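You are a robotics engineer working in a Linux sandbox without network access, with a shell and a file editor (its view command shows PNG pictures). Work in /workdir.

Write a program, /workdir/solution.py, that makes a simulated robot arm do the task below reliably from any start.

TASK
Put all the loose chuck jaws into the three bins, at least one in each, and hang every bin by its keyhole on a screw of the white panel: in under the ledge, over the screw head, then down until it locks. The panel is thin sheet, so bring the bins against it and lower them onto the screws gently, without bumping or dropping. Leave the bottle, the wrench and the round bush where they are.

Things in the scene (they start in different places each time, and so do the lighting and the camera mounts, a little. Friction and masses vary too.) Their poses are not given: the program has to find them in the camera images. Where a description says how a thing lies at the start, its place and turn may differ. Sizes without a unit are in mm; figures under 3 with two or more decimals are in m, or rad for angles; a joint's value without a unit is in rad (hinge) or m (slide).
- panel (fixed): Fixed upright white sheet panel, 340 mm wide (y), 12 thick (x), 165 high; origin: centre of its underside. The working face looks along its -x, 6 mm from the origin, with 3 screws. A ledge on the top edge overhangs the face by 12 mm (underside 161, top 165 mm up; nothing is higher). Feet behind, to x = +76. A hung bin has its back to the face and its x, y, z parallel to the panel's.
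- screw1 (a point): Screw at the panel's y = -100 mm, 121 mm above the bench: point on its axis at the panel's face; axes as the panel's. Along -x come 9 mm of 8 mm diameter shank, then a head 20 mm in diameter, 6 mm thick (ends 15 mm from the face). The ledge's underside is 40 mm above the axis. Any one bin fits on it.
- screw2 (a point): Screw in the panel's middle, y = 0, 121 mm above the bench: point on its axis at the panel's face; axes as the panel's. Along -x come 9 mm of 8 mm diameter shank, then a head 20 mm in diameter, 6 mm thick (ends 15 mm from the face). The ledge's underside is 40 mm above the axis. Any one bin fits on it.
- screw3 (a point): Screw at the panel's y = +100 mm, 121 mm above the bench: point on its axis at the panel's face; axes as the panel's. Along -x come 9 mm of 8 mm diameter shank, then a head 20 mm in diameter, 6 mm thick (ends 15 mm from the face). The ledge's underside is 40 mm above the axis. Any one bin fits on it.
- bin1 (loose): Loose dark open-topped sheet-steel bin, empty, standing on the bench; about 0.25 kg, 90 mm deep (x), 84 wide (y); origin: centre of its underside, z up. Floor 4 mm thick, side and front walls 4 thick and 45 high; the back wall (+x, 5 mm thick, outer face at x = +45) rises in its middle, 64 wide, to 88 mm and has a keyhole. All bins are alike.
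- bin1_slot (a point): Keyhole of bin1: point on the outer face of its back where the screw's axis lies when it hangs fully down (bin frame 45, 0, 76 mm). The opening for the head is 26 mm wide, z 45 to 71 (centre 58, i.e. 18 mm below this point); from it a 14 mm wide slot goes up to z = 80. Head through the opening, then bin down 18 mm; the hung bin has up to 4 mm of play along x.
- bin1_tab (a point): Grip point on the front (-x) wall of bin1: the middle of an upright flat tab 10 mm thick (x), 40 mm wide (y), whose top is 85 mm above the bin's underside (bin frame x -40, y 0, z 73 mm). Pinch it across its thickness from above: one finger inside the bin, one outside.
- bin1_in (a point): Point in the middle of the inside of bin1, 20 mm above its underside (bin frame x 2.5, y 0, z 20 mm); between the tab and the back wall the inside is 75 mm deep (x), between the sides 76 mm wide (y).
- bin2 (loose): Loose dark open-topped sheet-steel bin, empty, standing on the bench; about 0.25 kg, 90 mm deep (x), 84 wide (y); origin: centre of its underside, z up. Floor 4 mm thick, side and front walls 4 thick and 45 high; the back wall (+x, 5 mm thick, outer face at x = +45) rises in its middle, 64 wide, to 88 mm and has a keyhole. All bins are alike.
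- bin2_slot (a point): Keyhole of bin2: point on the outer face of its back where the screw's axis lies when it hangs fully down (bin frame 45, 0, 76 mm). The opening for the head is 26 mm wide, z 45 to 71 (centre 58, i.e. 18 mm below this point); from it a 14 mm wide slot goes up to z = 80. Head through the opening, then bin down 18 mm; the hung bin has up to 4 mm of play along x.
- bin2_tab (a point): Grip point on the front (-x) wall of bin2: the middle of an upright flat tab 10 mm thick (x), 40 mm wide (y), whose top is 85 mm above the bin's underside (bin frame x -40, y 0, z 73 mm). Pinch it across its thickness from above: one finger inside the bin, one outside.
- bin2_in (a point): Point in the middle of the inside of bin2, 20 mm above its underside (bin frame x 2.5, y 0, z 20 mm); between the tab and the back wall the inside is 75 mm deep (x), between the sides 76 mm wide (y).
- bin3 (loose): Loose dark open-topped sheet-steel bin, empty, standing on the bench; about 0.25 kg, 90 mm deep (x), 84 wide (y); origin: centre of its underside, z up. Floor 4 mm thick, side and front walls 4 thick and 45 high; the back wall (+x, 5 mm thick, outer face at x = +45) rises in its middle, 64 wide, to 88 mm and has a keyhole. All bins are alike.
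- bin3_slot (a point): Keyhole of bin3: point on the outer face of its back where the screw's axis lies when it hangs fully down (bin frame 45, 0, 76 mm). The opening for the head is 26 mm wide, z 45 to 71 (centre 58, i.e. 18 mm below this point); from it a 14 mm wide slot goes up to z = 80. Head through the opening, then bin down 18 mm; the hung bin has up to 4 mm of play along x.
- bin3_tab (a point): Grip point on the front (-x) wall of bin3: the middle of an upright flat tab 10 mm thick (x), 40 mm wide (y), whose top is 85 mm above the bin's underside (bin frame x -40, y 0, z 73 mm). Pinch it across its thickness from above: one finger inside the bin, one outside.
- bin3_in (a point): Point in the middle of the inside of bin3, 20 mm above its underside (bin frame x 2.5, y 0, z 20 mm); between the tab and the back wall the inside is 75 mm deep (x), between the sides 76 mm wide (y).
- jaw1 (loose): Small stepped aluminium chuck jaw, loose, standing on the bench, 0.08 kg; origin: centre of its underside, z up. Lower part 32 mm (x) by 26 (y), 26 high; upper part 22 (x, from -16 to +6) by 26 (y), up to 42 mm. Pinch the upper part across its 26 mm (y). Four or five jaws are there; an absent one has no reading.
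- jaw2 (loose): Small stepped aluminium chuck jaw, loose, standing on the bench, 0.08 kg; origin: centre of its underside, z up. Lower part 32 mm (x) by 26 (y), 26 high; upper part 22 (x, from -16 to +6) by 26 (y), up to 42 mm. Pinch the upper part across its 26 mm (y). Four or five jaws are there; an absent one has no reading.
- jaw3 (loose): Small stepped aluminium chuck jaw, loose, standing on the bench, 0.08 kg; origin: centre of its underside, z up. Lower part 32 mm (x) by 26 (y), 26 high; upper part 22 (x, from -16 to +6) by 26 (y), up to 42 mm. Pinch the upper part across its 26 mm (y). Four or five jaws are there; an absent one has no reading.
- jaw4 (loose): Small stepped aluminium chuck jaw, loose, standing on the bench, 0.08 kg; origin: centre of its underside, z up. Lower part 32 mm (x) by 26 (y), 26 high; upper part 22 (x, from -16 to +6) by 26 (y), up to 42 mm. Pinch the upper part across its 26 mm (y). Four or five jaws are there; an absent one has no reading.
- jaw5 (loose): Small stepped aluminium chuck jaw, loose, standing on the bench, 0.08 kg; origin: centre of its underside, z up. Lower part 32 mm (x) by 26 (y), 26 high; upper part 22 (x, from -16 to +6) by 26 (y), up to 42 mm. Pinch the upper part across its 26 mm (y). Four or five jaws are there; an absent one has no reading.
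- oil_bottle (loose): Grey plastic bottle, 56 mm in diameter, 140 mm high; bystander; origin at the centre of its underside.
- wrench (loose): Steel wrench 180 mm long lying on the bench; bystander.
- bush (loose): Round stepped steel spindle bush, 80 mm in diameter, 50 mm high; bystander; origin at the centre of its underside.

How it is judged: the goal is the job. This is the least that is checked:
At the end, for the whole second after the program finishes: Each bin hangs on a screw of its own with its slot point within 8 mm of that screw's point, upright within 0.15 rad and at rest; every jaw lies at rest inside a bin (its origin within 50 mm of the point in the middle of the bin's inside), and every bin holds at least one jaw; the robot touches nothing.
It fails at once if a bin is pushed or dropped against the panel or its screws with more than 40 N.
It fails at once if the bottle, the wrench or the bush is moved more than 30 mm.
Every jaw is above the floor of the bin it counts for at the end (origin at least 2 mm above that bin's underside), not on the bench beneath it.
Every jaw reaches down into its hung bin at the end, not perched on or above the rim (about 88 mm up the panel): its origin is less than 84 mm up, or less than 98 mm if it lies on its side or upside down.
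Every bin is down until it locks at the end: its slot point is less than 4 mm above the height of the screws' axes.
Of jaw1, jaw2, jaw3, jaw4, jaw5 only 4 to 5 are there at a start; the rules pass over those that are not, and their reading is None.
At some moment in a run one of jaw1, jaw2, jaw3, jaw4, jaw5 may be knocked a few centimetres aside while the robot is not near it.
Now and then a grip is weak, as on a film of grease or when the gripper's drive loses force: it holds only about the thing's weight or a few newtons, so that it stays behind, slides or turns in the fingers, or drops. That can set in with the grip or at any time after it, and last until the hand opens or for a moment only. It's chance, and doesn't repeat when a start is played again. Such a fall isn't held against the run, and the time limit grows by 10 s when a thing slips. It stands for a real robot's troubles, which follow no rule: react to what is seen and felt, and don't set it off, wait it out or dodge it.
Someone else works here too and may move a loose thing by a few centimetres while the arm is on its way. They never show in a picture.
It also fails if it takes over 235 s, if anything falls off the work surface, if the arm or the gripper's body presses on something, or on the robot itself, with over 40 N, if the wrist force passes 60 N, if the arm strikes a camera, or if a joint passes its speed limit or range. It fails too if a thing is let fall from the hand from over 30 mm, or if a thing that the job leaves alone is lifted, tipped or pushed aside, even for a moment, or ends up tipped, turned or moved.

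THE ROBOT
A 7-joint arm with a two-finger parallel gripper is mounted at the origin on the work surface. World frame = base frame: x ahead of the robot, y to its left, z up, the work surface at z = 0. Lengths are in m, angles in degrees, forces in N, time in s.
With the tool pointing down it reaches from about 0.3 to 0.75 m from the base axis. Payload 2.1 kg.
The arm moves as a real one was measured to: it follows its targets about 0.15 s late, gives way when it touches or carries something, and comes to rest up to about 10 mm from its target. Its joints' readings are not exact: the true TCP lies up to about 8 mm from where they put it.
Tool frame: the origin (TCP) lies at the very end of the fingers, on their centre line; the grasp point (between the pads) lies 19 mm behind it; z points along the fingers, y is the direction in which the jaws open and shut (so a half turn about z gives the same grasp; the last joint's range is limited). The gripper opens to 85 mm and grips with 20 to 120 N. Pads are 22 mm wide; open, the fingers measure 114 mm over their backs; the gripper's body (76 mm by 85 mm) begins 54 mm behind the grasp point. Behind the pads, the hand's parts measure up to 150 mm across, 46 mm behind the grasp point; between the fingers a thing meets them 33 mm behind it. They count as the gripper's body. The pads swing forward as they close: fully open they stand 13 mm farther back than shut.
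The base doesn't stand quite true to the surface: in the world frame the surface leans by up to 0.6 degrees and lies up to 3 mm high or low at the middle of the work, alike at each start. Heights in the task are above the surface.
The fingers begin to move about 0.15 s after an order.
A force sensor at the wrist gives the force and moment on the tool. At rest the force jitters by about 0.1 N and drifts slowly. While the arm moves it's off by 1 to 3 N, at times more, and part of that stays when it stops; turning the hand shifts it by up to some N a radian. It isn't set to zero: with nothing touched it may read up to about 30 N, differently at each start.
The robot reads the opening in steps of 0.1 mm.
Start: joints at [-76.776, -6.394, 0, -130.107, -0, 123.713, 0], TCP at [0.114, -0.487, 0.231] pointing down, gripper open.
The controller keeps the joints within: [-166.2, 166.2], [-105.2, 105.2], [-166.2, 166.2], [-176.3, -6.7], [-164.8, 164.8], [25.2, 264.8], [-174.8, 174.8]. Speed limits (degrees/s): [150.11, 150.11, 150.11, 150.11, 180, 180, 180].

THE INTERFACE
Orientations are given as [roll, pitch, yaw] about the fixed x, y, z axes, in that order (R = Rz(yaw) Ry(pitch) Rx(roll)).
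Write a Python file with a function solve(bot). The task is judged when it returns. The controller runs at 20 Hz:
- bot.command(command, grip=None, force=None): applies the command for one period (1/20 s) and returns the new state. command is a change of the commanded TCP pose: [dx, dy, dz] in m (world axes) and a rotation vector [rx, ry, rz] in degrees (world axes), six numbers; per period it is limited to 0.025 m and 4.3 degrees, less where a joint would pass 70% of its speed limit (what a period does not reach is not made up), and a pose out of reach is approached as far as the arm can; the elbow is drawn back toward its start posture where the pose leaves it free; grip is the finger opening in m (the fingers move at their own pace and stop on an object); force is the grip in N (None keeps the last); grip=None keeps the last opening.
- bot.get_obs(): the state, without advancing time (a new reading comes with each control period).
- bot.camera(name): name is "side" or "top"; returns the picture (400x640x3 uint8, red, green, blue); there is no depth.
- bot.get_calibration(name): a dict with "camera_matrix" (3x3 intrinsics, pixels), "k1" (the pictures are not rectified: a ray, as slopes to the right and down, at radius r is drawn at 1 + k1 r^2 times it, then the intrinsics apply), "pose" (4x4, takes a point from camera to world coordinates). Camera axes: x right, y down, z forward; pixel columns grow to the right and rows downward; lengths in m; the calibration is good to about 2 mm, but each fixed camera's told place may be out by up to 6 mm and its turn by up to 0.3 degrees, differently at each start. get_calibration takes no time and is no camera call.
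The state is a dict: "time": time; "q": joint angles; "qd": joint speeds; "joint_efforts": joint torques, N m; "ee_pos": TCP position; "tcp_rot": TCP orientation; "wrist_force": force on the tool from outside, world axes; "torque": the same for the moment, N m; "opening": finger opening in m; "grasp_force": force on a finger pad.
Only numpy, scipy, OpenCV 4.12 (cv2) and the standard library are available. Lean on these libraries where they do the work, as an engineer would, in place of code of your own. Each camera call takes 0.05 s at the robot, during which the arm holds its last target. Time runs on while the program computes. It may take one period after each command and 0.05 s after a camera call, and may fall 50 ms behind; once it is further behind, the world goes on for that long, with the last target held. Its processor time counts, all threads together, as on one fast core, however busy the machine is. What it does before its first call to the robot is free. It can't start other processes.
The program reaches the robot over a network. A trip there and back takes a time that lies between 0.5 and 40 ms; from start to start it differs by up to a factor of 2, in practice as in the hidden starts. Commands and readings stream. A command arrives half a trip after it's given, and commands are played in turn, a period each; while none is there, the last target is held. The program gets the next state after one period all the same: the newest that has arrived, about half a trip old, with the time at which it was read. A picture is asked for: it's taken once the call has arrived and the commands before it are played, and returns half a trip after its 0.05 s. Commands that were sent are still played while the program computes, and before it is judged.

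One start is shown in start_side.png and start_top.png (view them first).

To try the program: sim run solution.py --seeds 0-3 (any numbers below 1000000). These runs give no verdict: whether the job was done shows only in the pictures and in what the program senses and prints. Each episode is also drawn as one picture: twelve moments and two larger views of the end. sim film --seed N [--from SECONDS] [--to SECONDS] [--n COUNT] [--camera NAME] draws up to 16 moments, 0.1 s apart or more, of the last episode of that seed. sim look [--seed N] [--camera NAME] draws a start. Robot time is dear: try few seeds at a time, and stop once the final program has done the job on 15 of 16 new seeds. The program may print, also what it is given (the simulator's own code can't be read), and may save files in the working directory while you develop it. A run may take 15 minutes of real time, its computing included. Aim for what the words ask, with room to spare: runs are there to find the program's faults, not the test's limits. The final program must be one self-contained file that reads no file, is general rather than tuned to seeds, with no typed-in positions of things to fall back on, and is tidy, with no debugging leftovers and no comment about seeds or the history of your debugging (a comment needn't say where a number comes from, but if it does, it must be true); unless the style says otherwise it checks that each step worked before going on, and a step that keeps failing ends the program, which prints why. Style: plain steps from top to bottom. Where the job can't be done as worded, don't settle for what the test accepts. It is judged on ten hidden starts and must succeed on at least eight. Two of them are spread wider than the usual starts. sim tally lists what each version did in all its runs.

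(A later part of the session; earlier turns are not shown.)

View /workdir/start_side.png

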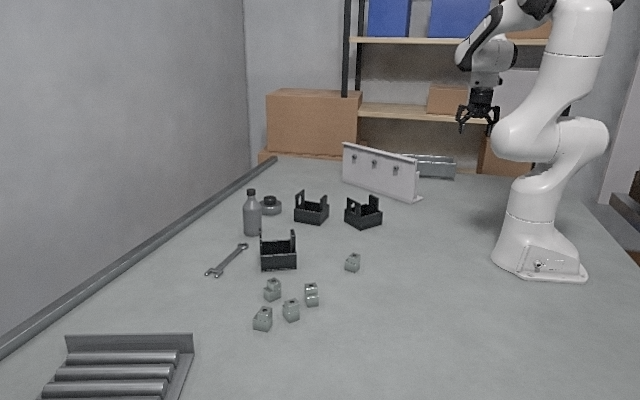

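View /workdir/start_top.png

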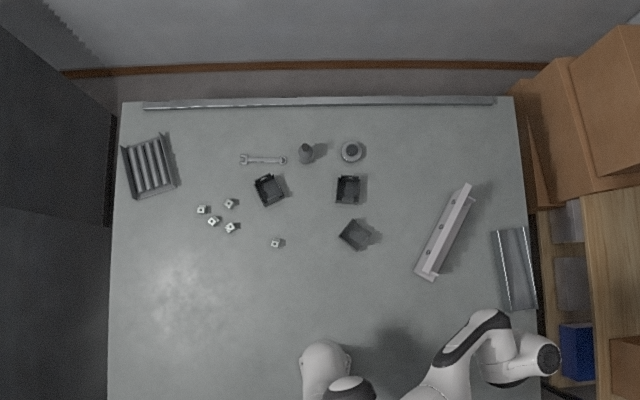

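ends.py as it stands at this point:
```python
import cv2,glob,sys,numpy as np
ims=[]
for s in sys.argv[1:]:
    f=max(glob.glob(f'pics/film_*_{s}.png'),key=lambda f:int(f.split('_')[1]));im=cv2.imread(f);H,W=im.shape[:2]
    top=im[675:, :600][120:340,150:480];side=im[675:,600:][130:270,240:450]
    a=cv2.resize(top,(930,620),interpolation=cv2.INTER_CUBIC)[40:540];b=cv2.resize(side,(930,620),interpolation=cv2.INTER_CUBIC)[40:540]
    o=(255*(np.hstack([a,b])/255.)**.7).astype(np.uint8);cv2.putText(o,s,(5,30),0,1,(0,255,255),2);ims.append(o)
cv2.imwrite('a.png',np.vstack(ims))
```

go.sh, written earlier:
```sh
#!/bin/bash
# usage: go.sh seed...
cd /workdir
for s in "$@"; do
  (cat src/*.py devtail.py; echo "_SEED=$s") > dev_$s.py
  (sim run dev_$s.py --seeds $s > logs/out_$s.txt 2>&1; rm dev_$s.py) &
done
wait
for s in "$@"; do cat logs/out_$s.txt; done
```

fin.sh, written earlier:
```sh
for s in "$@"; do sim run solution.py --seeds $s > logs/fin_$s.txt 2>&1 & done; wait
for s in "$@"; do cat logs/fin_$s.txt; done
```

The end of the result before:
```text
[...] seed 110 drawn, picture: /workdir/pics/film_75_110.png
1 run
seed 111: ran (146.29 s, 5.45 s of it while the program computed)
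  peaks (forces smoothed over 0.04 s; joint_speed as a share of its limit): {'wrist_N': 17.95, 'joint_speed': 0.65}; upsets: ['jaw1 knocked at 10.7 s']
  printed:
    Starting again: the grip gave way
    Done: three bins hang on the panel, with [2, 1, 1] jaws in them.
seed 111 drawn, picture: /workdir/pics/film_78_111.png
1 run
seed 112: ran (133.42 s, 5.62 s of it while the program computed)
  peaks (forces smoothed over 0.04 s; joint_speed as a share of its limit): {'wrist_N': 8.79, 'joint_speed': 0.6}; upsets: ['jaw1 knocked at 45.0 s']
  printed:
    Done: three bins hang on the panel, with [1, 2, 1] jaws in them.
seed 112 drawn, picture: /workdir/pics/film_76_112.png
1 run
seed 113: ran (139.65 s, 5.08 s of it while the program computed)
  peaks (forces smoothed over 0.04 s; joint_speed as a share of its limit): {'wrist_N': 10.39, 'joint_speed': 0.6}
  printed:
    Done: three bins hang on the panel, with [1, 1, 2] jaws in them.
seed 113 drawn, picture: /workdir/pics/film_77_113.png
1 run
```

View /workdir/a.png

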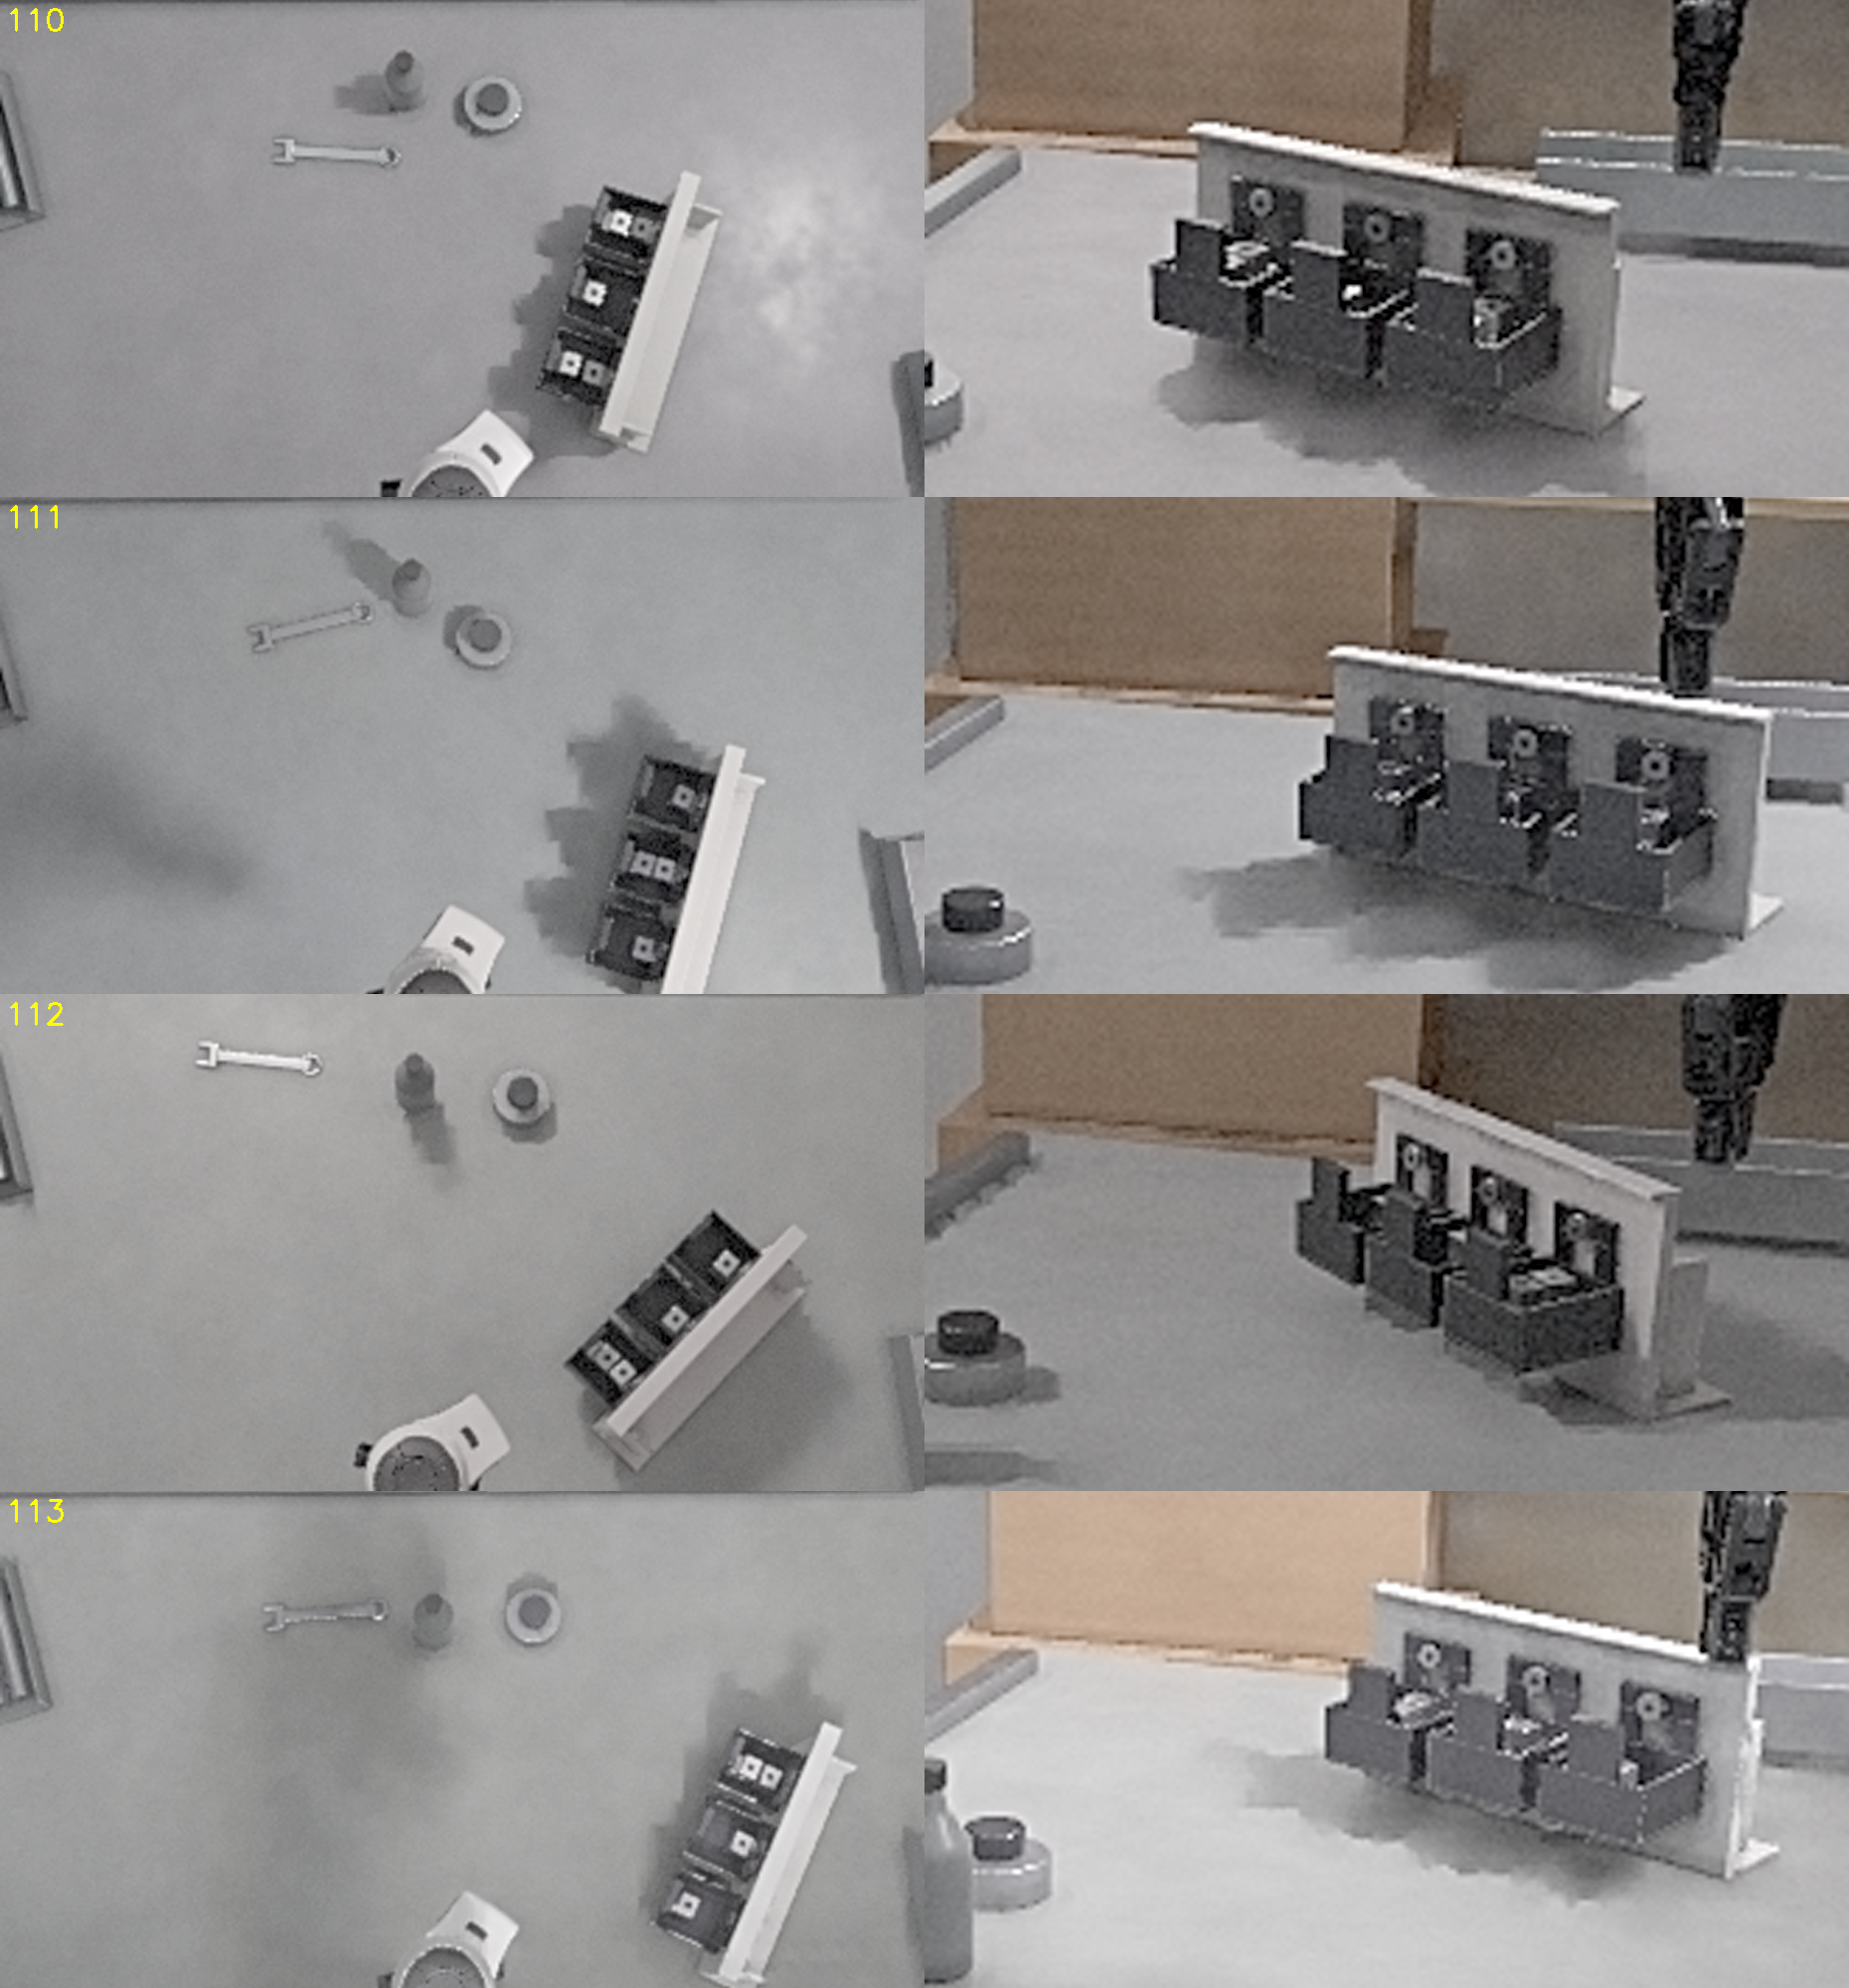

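```bash
cd /workdir; sh fin.sh 114 115 116 117; python ends.py 114 115 116 117
```

View /workdir/a.png

```text
seed 114: ran (154.07 s, 6.67 s of it while the program computed)
  peaks (forces smoothed over 0.04 s; joint_speed as a share of its limit): {'wrist_N': 16.11, 'joint_speed': 0.61}; upsets: ['jaw1 knocked at 7.5 s']
  printed:
    Starting again: the grip gave way
    Starting again: the grip gave way
    Done: three bins hang on the panel, with [1, 1, 2] jaws in them.
seed 114 drawn, picture: /workdir/pics/film_79_114.png
1 run
seed 115: ran (161.76 s, 6.63 s of it while the program computed)
  peaks (forces smoothed over 0.04 s; joint_speed as a share of its limit): {'wrist_N': 7.4, 'joint_speed': 0.64}; upsets: ['jaw1 knocked at 36.2 s']
  printed:
    Starting again: the grip gave way
    Done: three bins hang on the panel, with [2, 1, 2] jaws in them.
seed 115 drawn, picture: /workdir/pics/film_81_115.png
1 run
seed 116: ran (93.79 s, 4.89 s of it while the program computed)
  peaks (forces smoothed over 0.04 s; joint_speed as a share of its limit): {'wrist_N': 23.89, 'joint_speed': 0.57}; upsets: ['jaw3 knocked at 39.5 s']
  printed:
    Starting again: the jaw won't go into the bin
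    Starting again: the hand ran into something
    Stopped: the hand ran into something
seed 116 drawn, picture: /workdir/pics/film_82_116.png
1 run
seed 117: ran (154.13 s, 6.4 s of it while the program computed)
  peaks (forces smoothed over 0.04 s; joint_speed as a share of its limit): {'wrist_N': 10.93, 'joint_speed': 0.58}; upsets: ['bin1 was moved 29 mm at 8.6 s', 'jaw1 knocked at 41.6 s']
  printed:
    Done: three bins hang on the panel, with [2, 2, 1] jaws in them.
seed 117 drawn, picture: /workdir/pics/film_80_117.png
1 run
```

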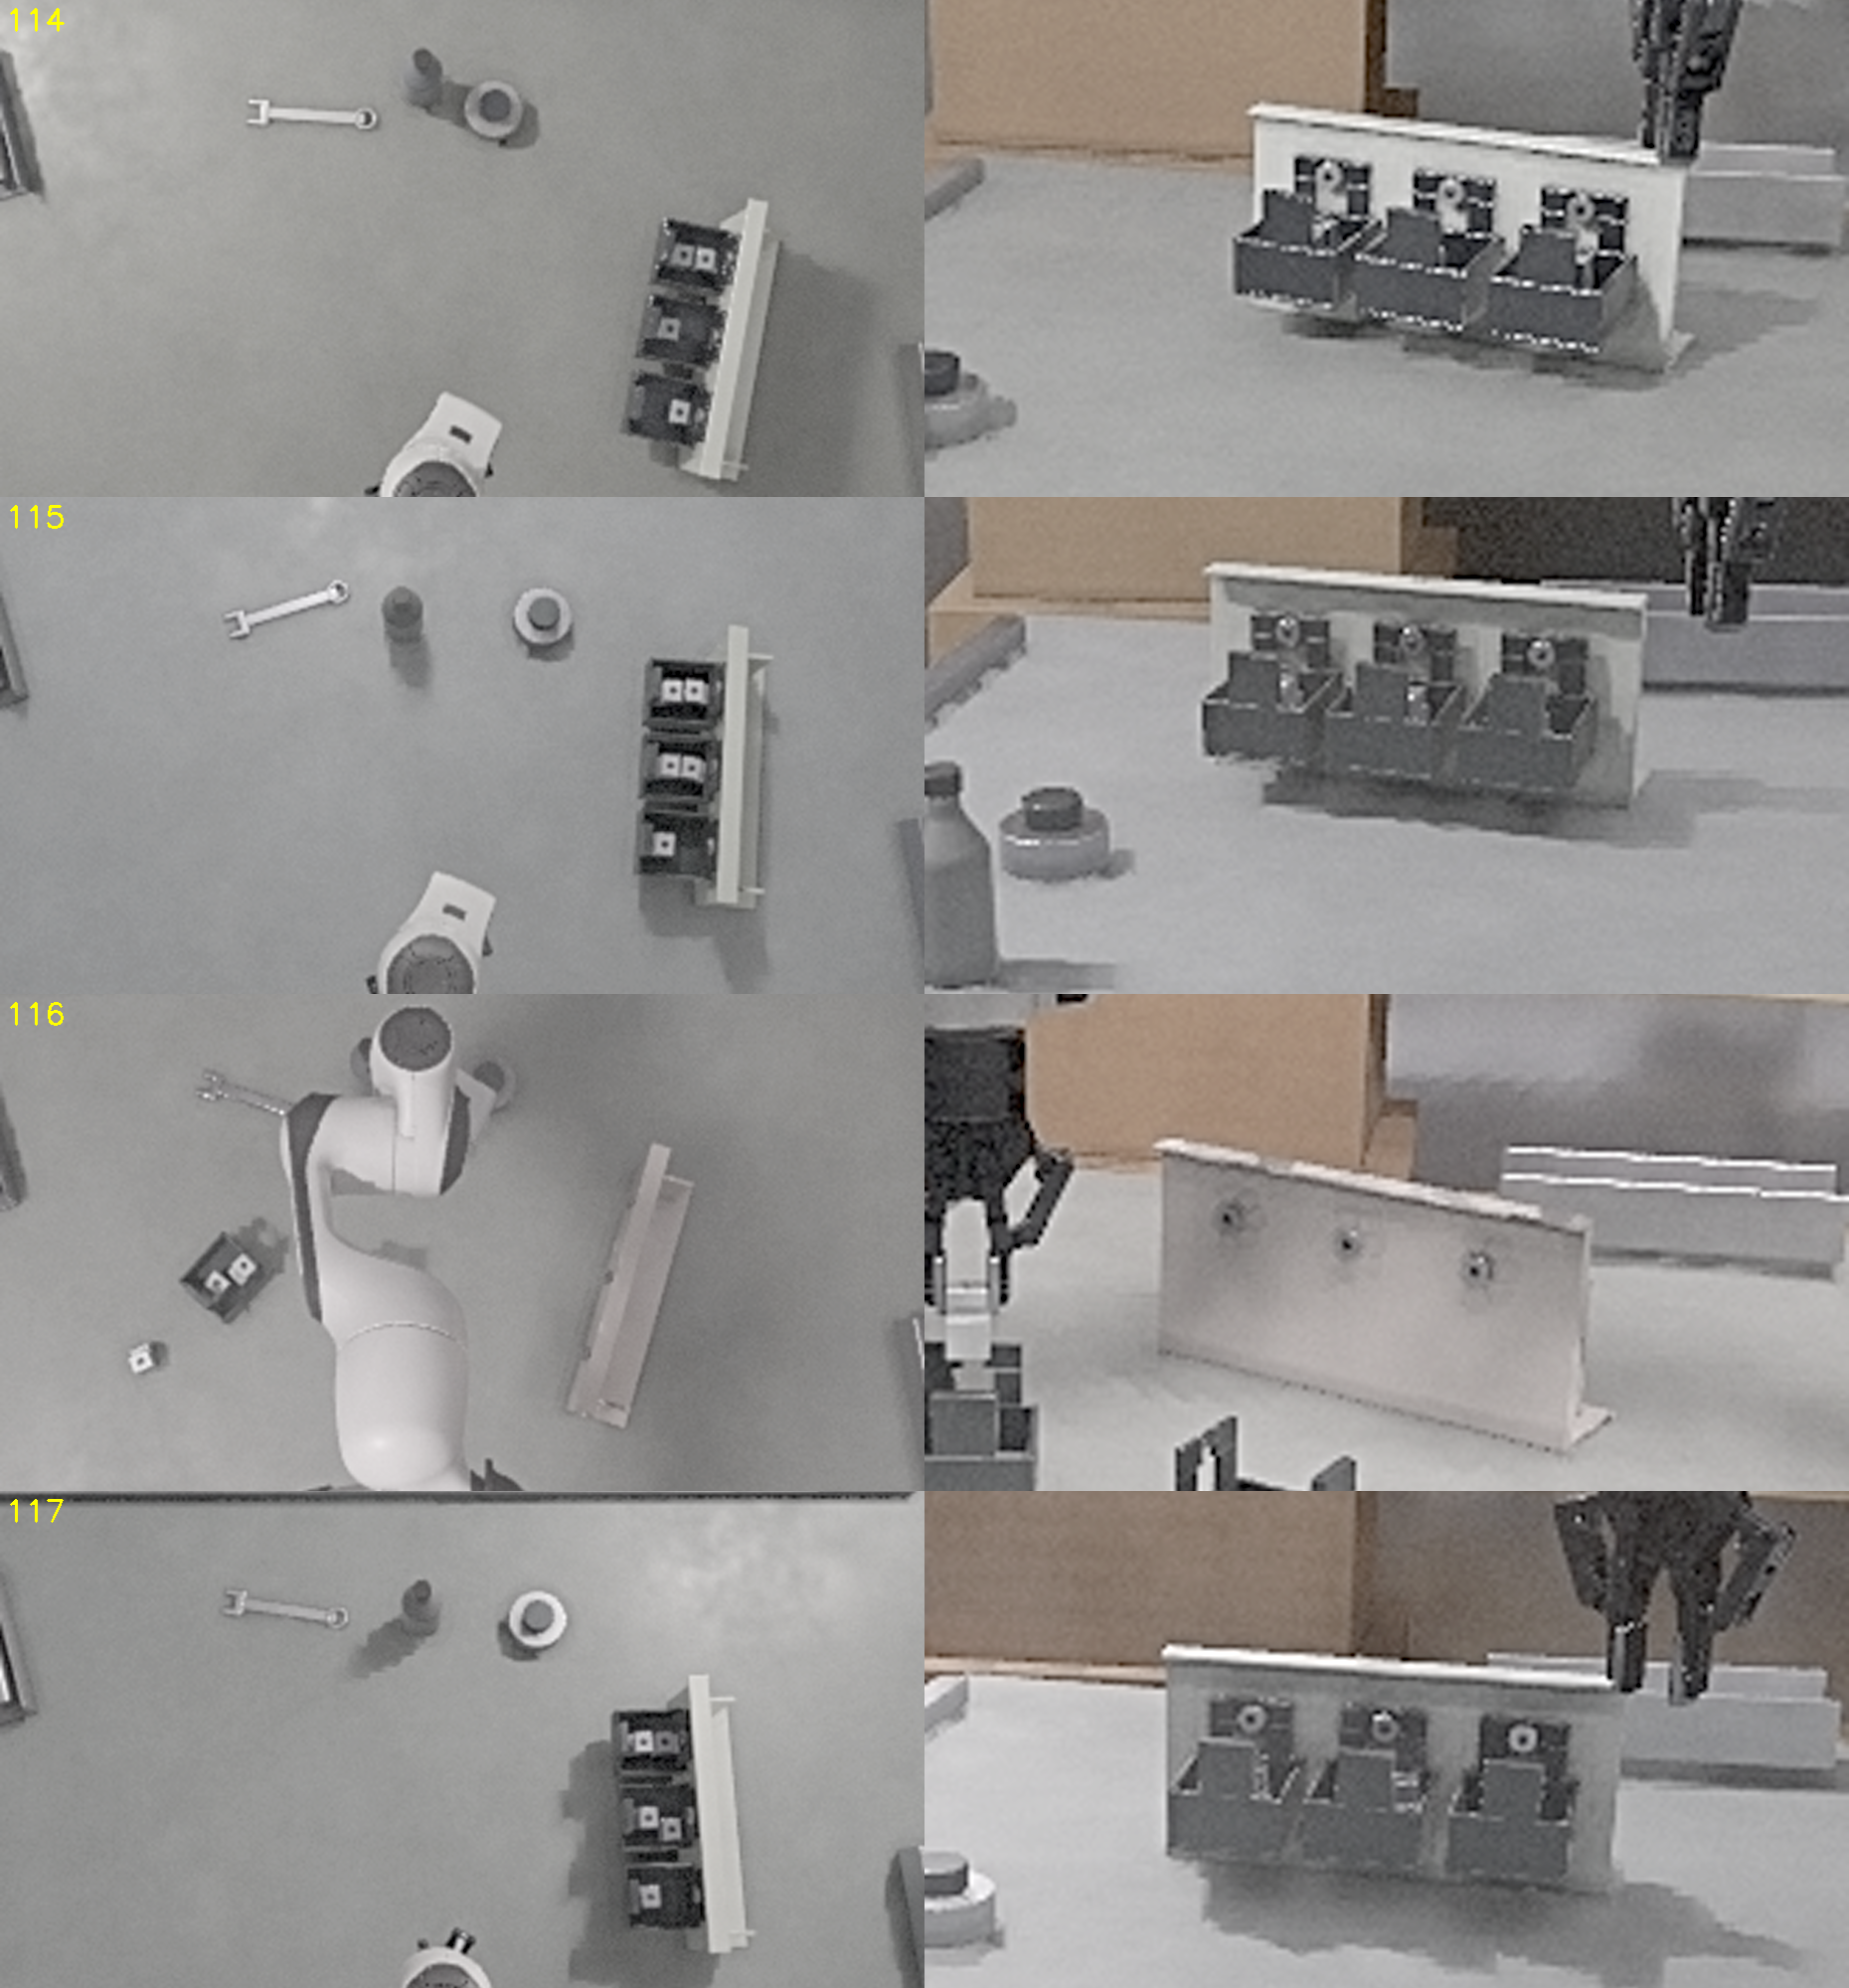

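```bash
cd /workdir; sim film --seed 116 --from 56 --to 93.7 --n 16 --camera side; ./go.sh 116
```

```text
picture: /workdir/pics/part_0_116.png
seed 116: ran (181.8 s, 8.05 s of it while the program computed)
  peaks (forces smoothed over 0.04 s; joint_speed as a share of its limit): {'wrist_N': 20.12, 'joint_speed': 0.59}; upsets: ['jaw3 knocked at 39.5 s']
  printed:
    [0.51 0.48 0.43 0.11] panel [1.11 2.45] [0.5 0. ]
    calib [ 0.8 -0.1 -0.5  1.   0.1 -0.8 -0.8 -0.2 -0.5 -0.6 -0.1 -0.5 -0.3 -0.1 -0.5 -0.2  1.1 -0.2 -1.1  0.1 -0.1  0.   0.2] [-0.07 -0.11  0.22] [-0.35 -0.18  0.02  0.03 -0.11  0.03  0.2  -0.14  0.01]
    [0.51 0.5  0.46 0.11]    refound [array([0.52, 0.27]), array([ 0.7, -0. ]), array([0.49, 0.07])] [0.92 0.92 0.92] [223.  87.  76.]
    22.0 jaw [0.53 0.42] 156 26 to [0.52 0.27] -1 [(0, 75, 75), (0, 75, 75), (0, 75, 75)]
       hole [-0.03  0.31]    picked 25.1 [ 0.56 -0.31  0.85]
       bin 157 175    placed True -0.5 True
       carry 0.26645201444625854 [-1.06  0.6 ] [-0.45  0.69] -0.04
    37.6 jaw [0.63 0.24] -29 26 to [0.52 0.26] 1 [(1, 42, 12), (0, 75, 75), (0, 75, 75)]
       hole [0.04 0.24]    picked 25.1 [ 0.46 -0.28  1.1 ]
       bin 158 178 45.4 UPSET 0.024871 46.674204133450985 Starting again: the grip gave way
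    51.1 jaw [0.41 0.14] 172 26 to [0.53 0.26] -1 [(1, 3, 41), (0, 75, 75), (0, 75, 75)]
       hole [ 0.02 -0.17]    picked 25.1 [0.55 0.25 1.04]
    56.3 UPSET 0.007182 0.0 Starting again: the grip gave way
    59.0 jaw [0.41 0.14] 170 26 to [0.53 0.26] -1 [(1, 3, 41), (0, 75, 75), (0, 75, 75)]
       hole [0.16 0.08]    picked 25.1 [0.63 0.4  1.12]
       bin 168 176    placed True 1.5 True
    72.8 jaw [0.42 0.38] 24 26 to [0.49 0.07] 1 [(2, 3, 11), (0, 75, 75), (0, 75, 75)]
       hole [-0.13 -0.22]    picked 25.1 [0.85 0.29 0.95]
       bin 164 167    placed True 0.1 True
       carry 0.5000334978103638 [-2.03 -0.43] [ 0.08  0.84 -0.71  0.05] -0.46
    87.7 jaw [0.41 0.26] -151 26 to [0.49 0.07] -1 [(2, 3, 11), (0, 75, 75), (1, 10, 41)]
       hole [-0.36 -0.23]    picked 25.1 [0.58 0.18 0.84]
       bin 174 175    placed True 0.6 True
       carry 0.46951258182525635 [0.43 1.34] [-0.11  0.76 -1.03 -0.2   0.1   1.09] -0.31
    101.5 jaw [0.48 0.19] 45 26 to [ 0.7 -0. ] -1 [(2, 3, 12), (0, 75, 75), (2, 10, 8)]
       hole [ 0.07 -0.04] 105.9 UPSET 0.040033 7.273266103584319 Starting again: the fingers came down on something
    107.8 jaw [0.48 0.19] 45 26 to [ 0.7 -0. ] -1 [(2, 3, 12), (0, 75, 75), (2, 10, 7)]
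       hole [-0.44 -0.21] 111.8 UPSET 0.040033 7.713890494778752 Starting again: the fingers came down on something
    113.7 jaw [0.48 0.18] -42 26 to [ 0.7 -0. ] 1 [(2, 3, 12), (0, 75, 75), (2, 10, 7)]
       hole [-0.02 -0.12]    picked 25.1 [0.4  0.41 0.75]
       bin 161 181    placed True 1.1 True
       carry 0.42272502183914185 [-2.94 -1.48] [ 0.    0.67 -0.74 -0.42  0.31  0.88 -1.9  -0.95] -0.27
    127.9 bin [0.49 0.07] -15 to [ 0.5  -0.24]
       bin 188 191    picked 8.6 [0.09 0.08 0.1 ]
       held 0.7 [0.55 0.   0.13] [59. 59. 56. 47. 39. 38. 40. 39. 38. 34. 30. 29. 28.]
       before [-20.91  -0.62   0.27]   in [ 0.14 -0.4  -0.56]   down [ -1.79   1.39 -18.11] 6.0
       hung [0.71 0.41 0.35] True
    146.7 bin [ 0.7 -0. ] -72 to [ 0.59 -0.27]
       bin 160 181    picked 8.6 [ 0.51 -0.1   0.13]
       held 0.8 [0.63 0.   0.09] [65. 64. 59. 44. 27. 20. 20. 20. 20. 19. 18. 18. 17.]
       before [-20.81   0.16  -0.24]   in [ 0.35 -0.08 -0.51]   down [ -1.63   1.64 -18.8 ] 6.3
       hung [0.72 0.41 0.3 ] True
    163.5 bin [0.52 0.26] -43 to [ 0.4  -0.21]
       bin 180 182    picked 8.6 [0.27 0.63 0.33]
       held 0.47 [0.1  0.   0.01] [41. 41. 39. 34. 27. 23. 27. 30. 31. 31. 31. 31. 30.]
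       before [-21.2   -0.06   0.4 ]   in [-0.14 -0.04 -0.  ]   down [ -2.02   1.72 -19.01] 6.3
       hung [0.55 0.36 0.35] True
    Done: three bins hang on the panel, with [2, 1, 2] jaws in them.
seed 116 drawn, picture: /workdir/pics/film_83_116.png
1 run
```

View /workdir/pics/part_0_116.png

View /workdir/pics/film_82_116.png

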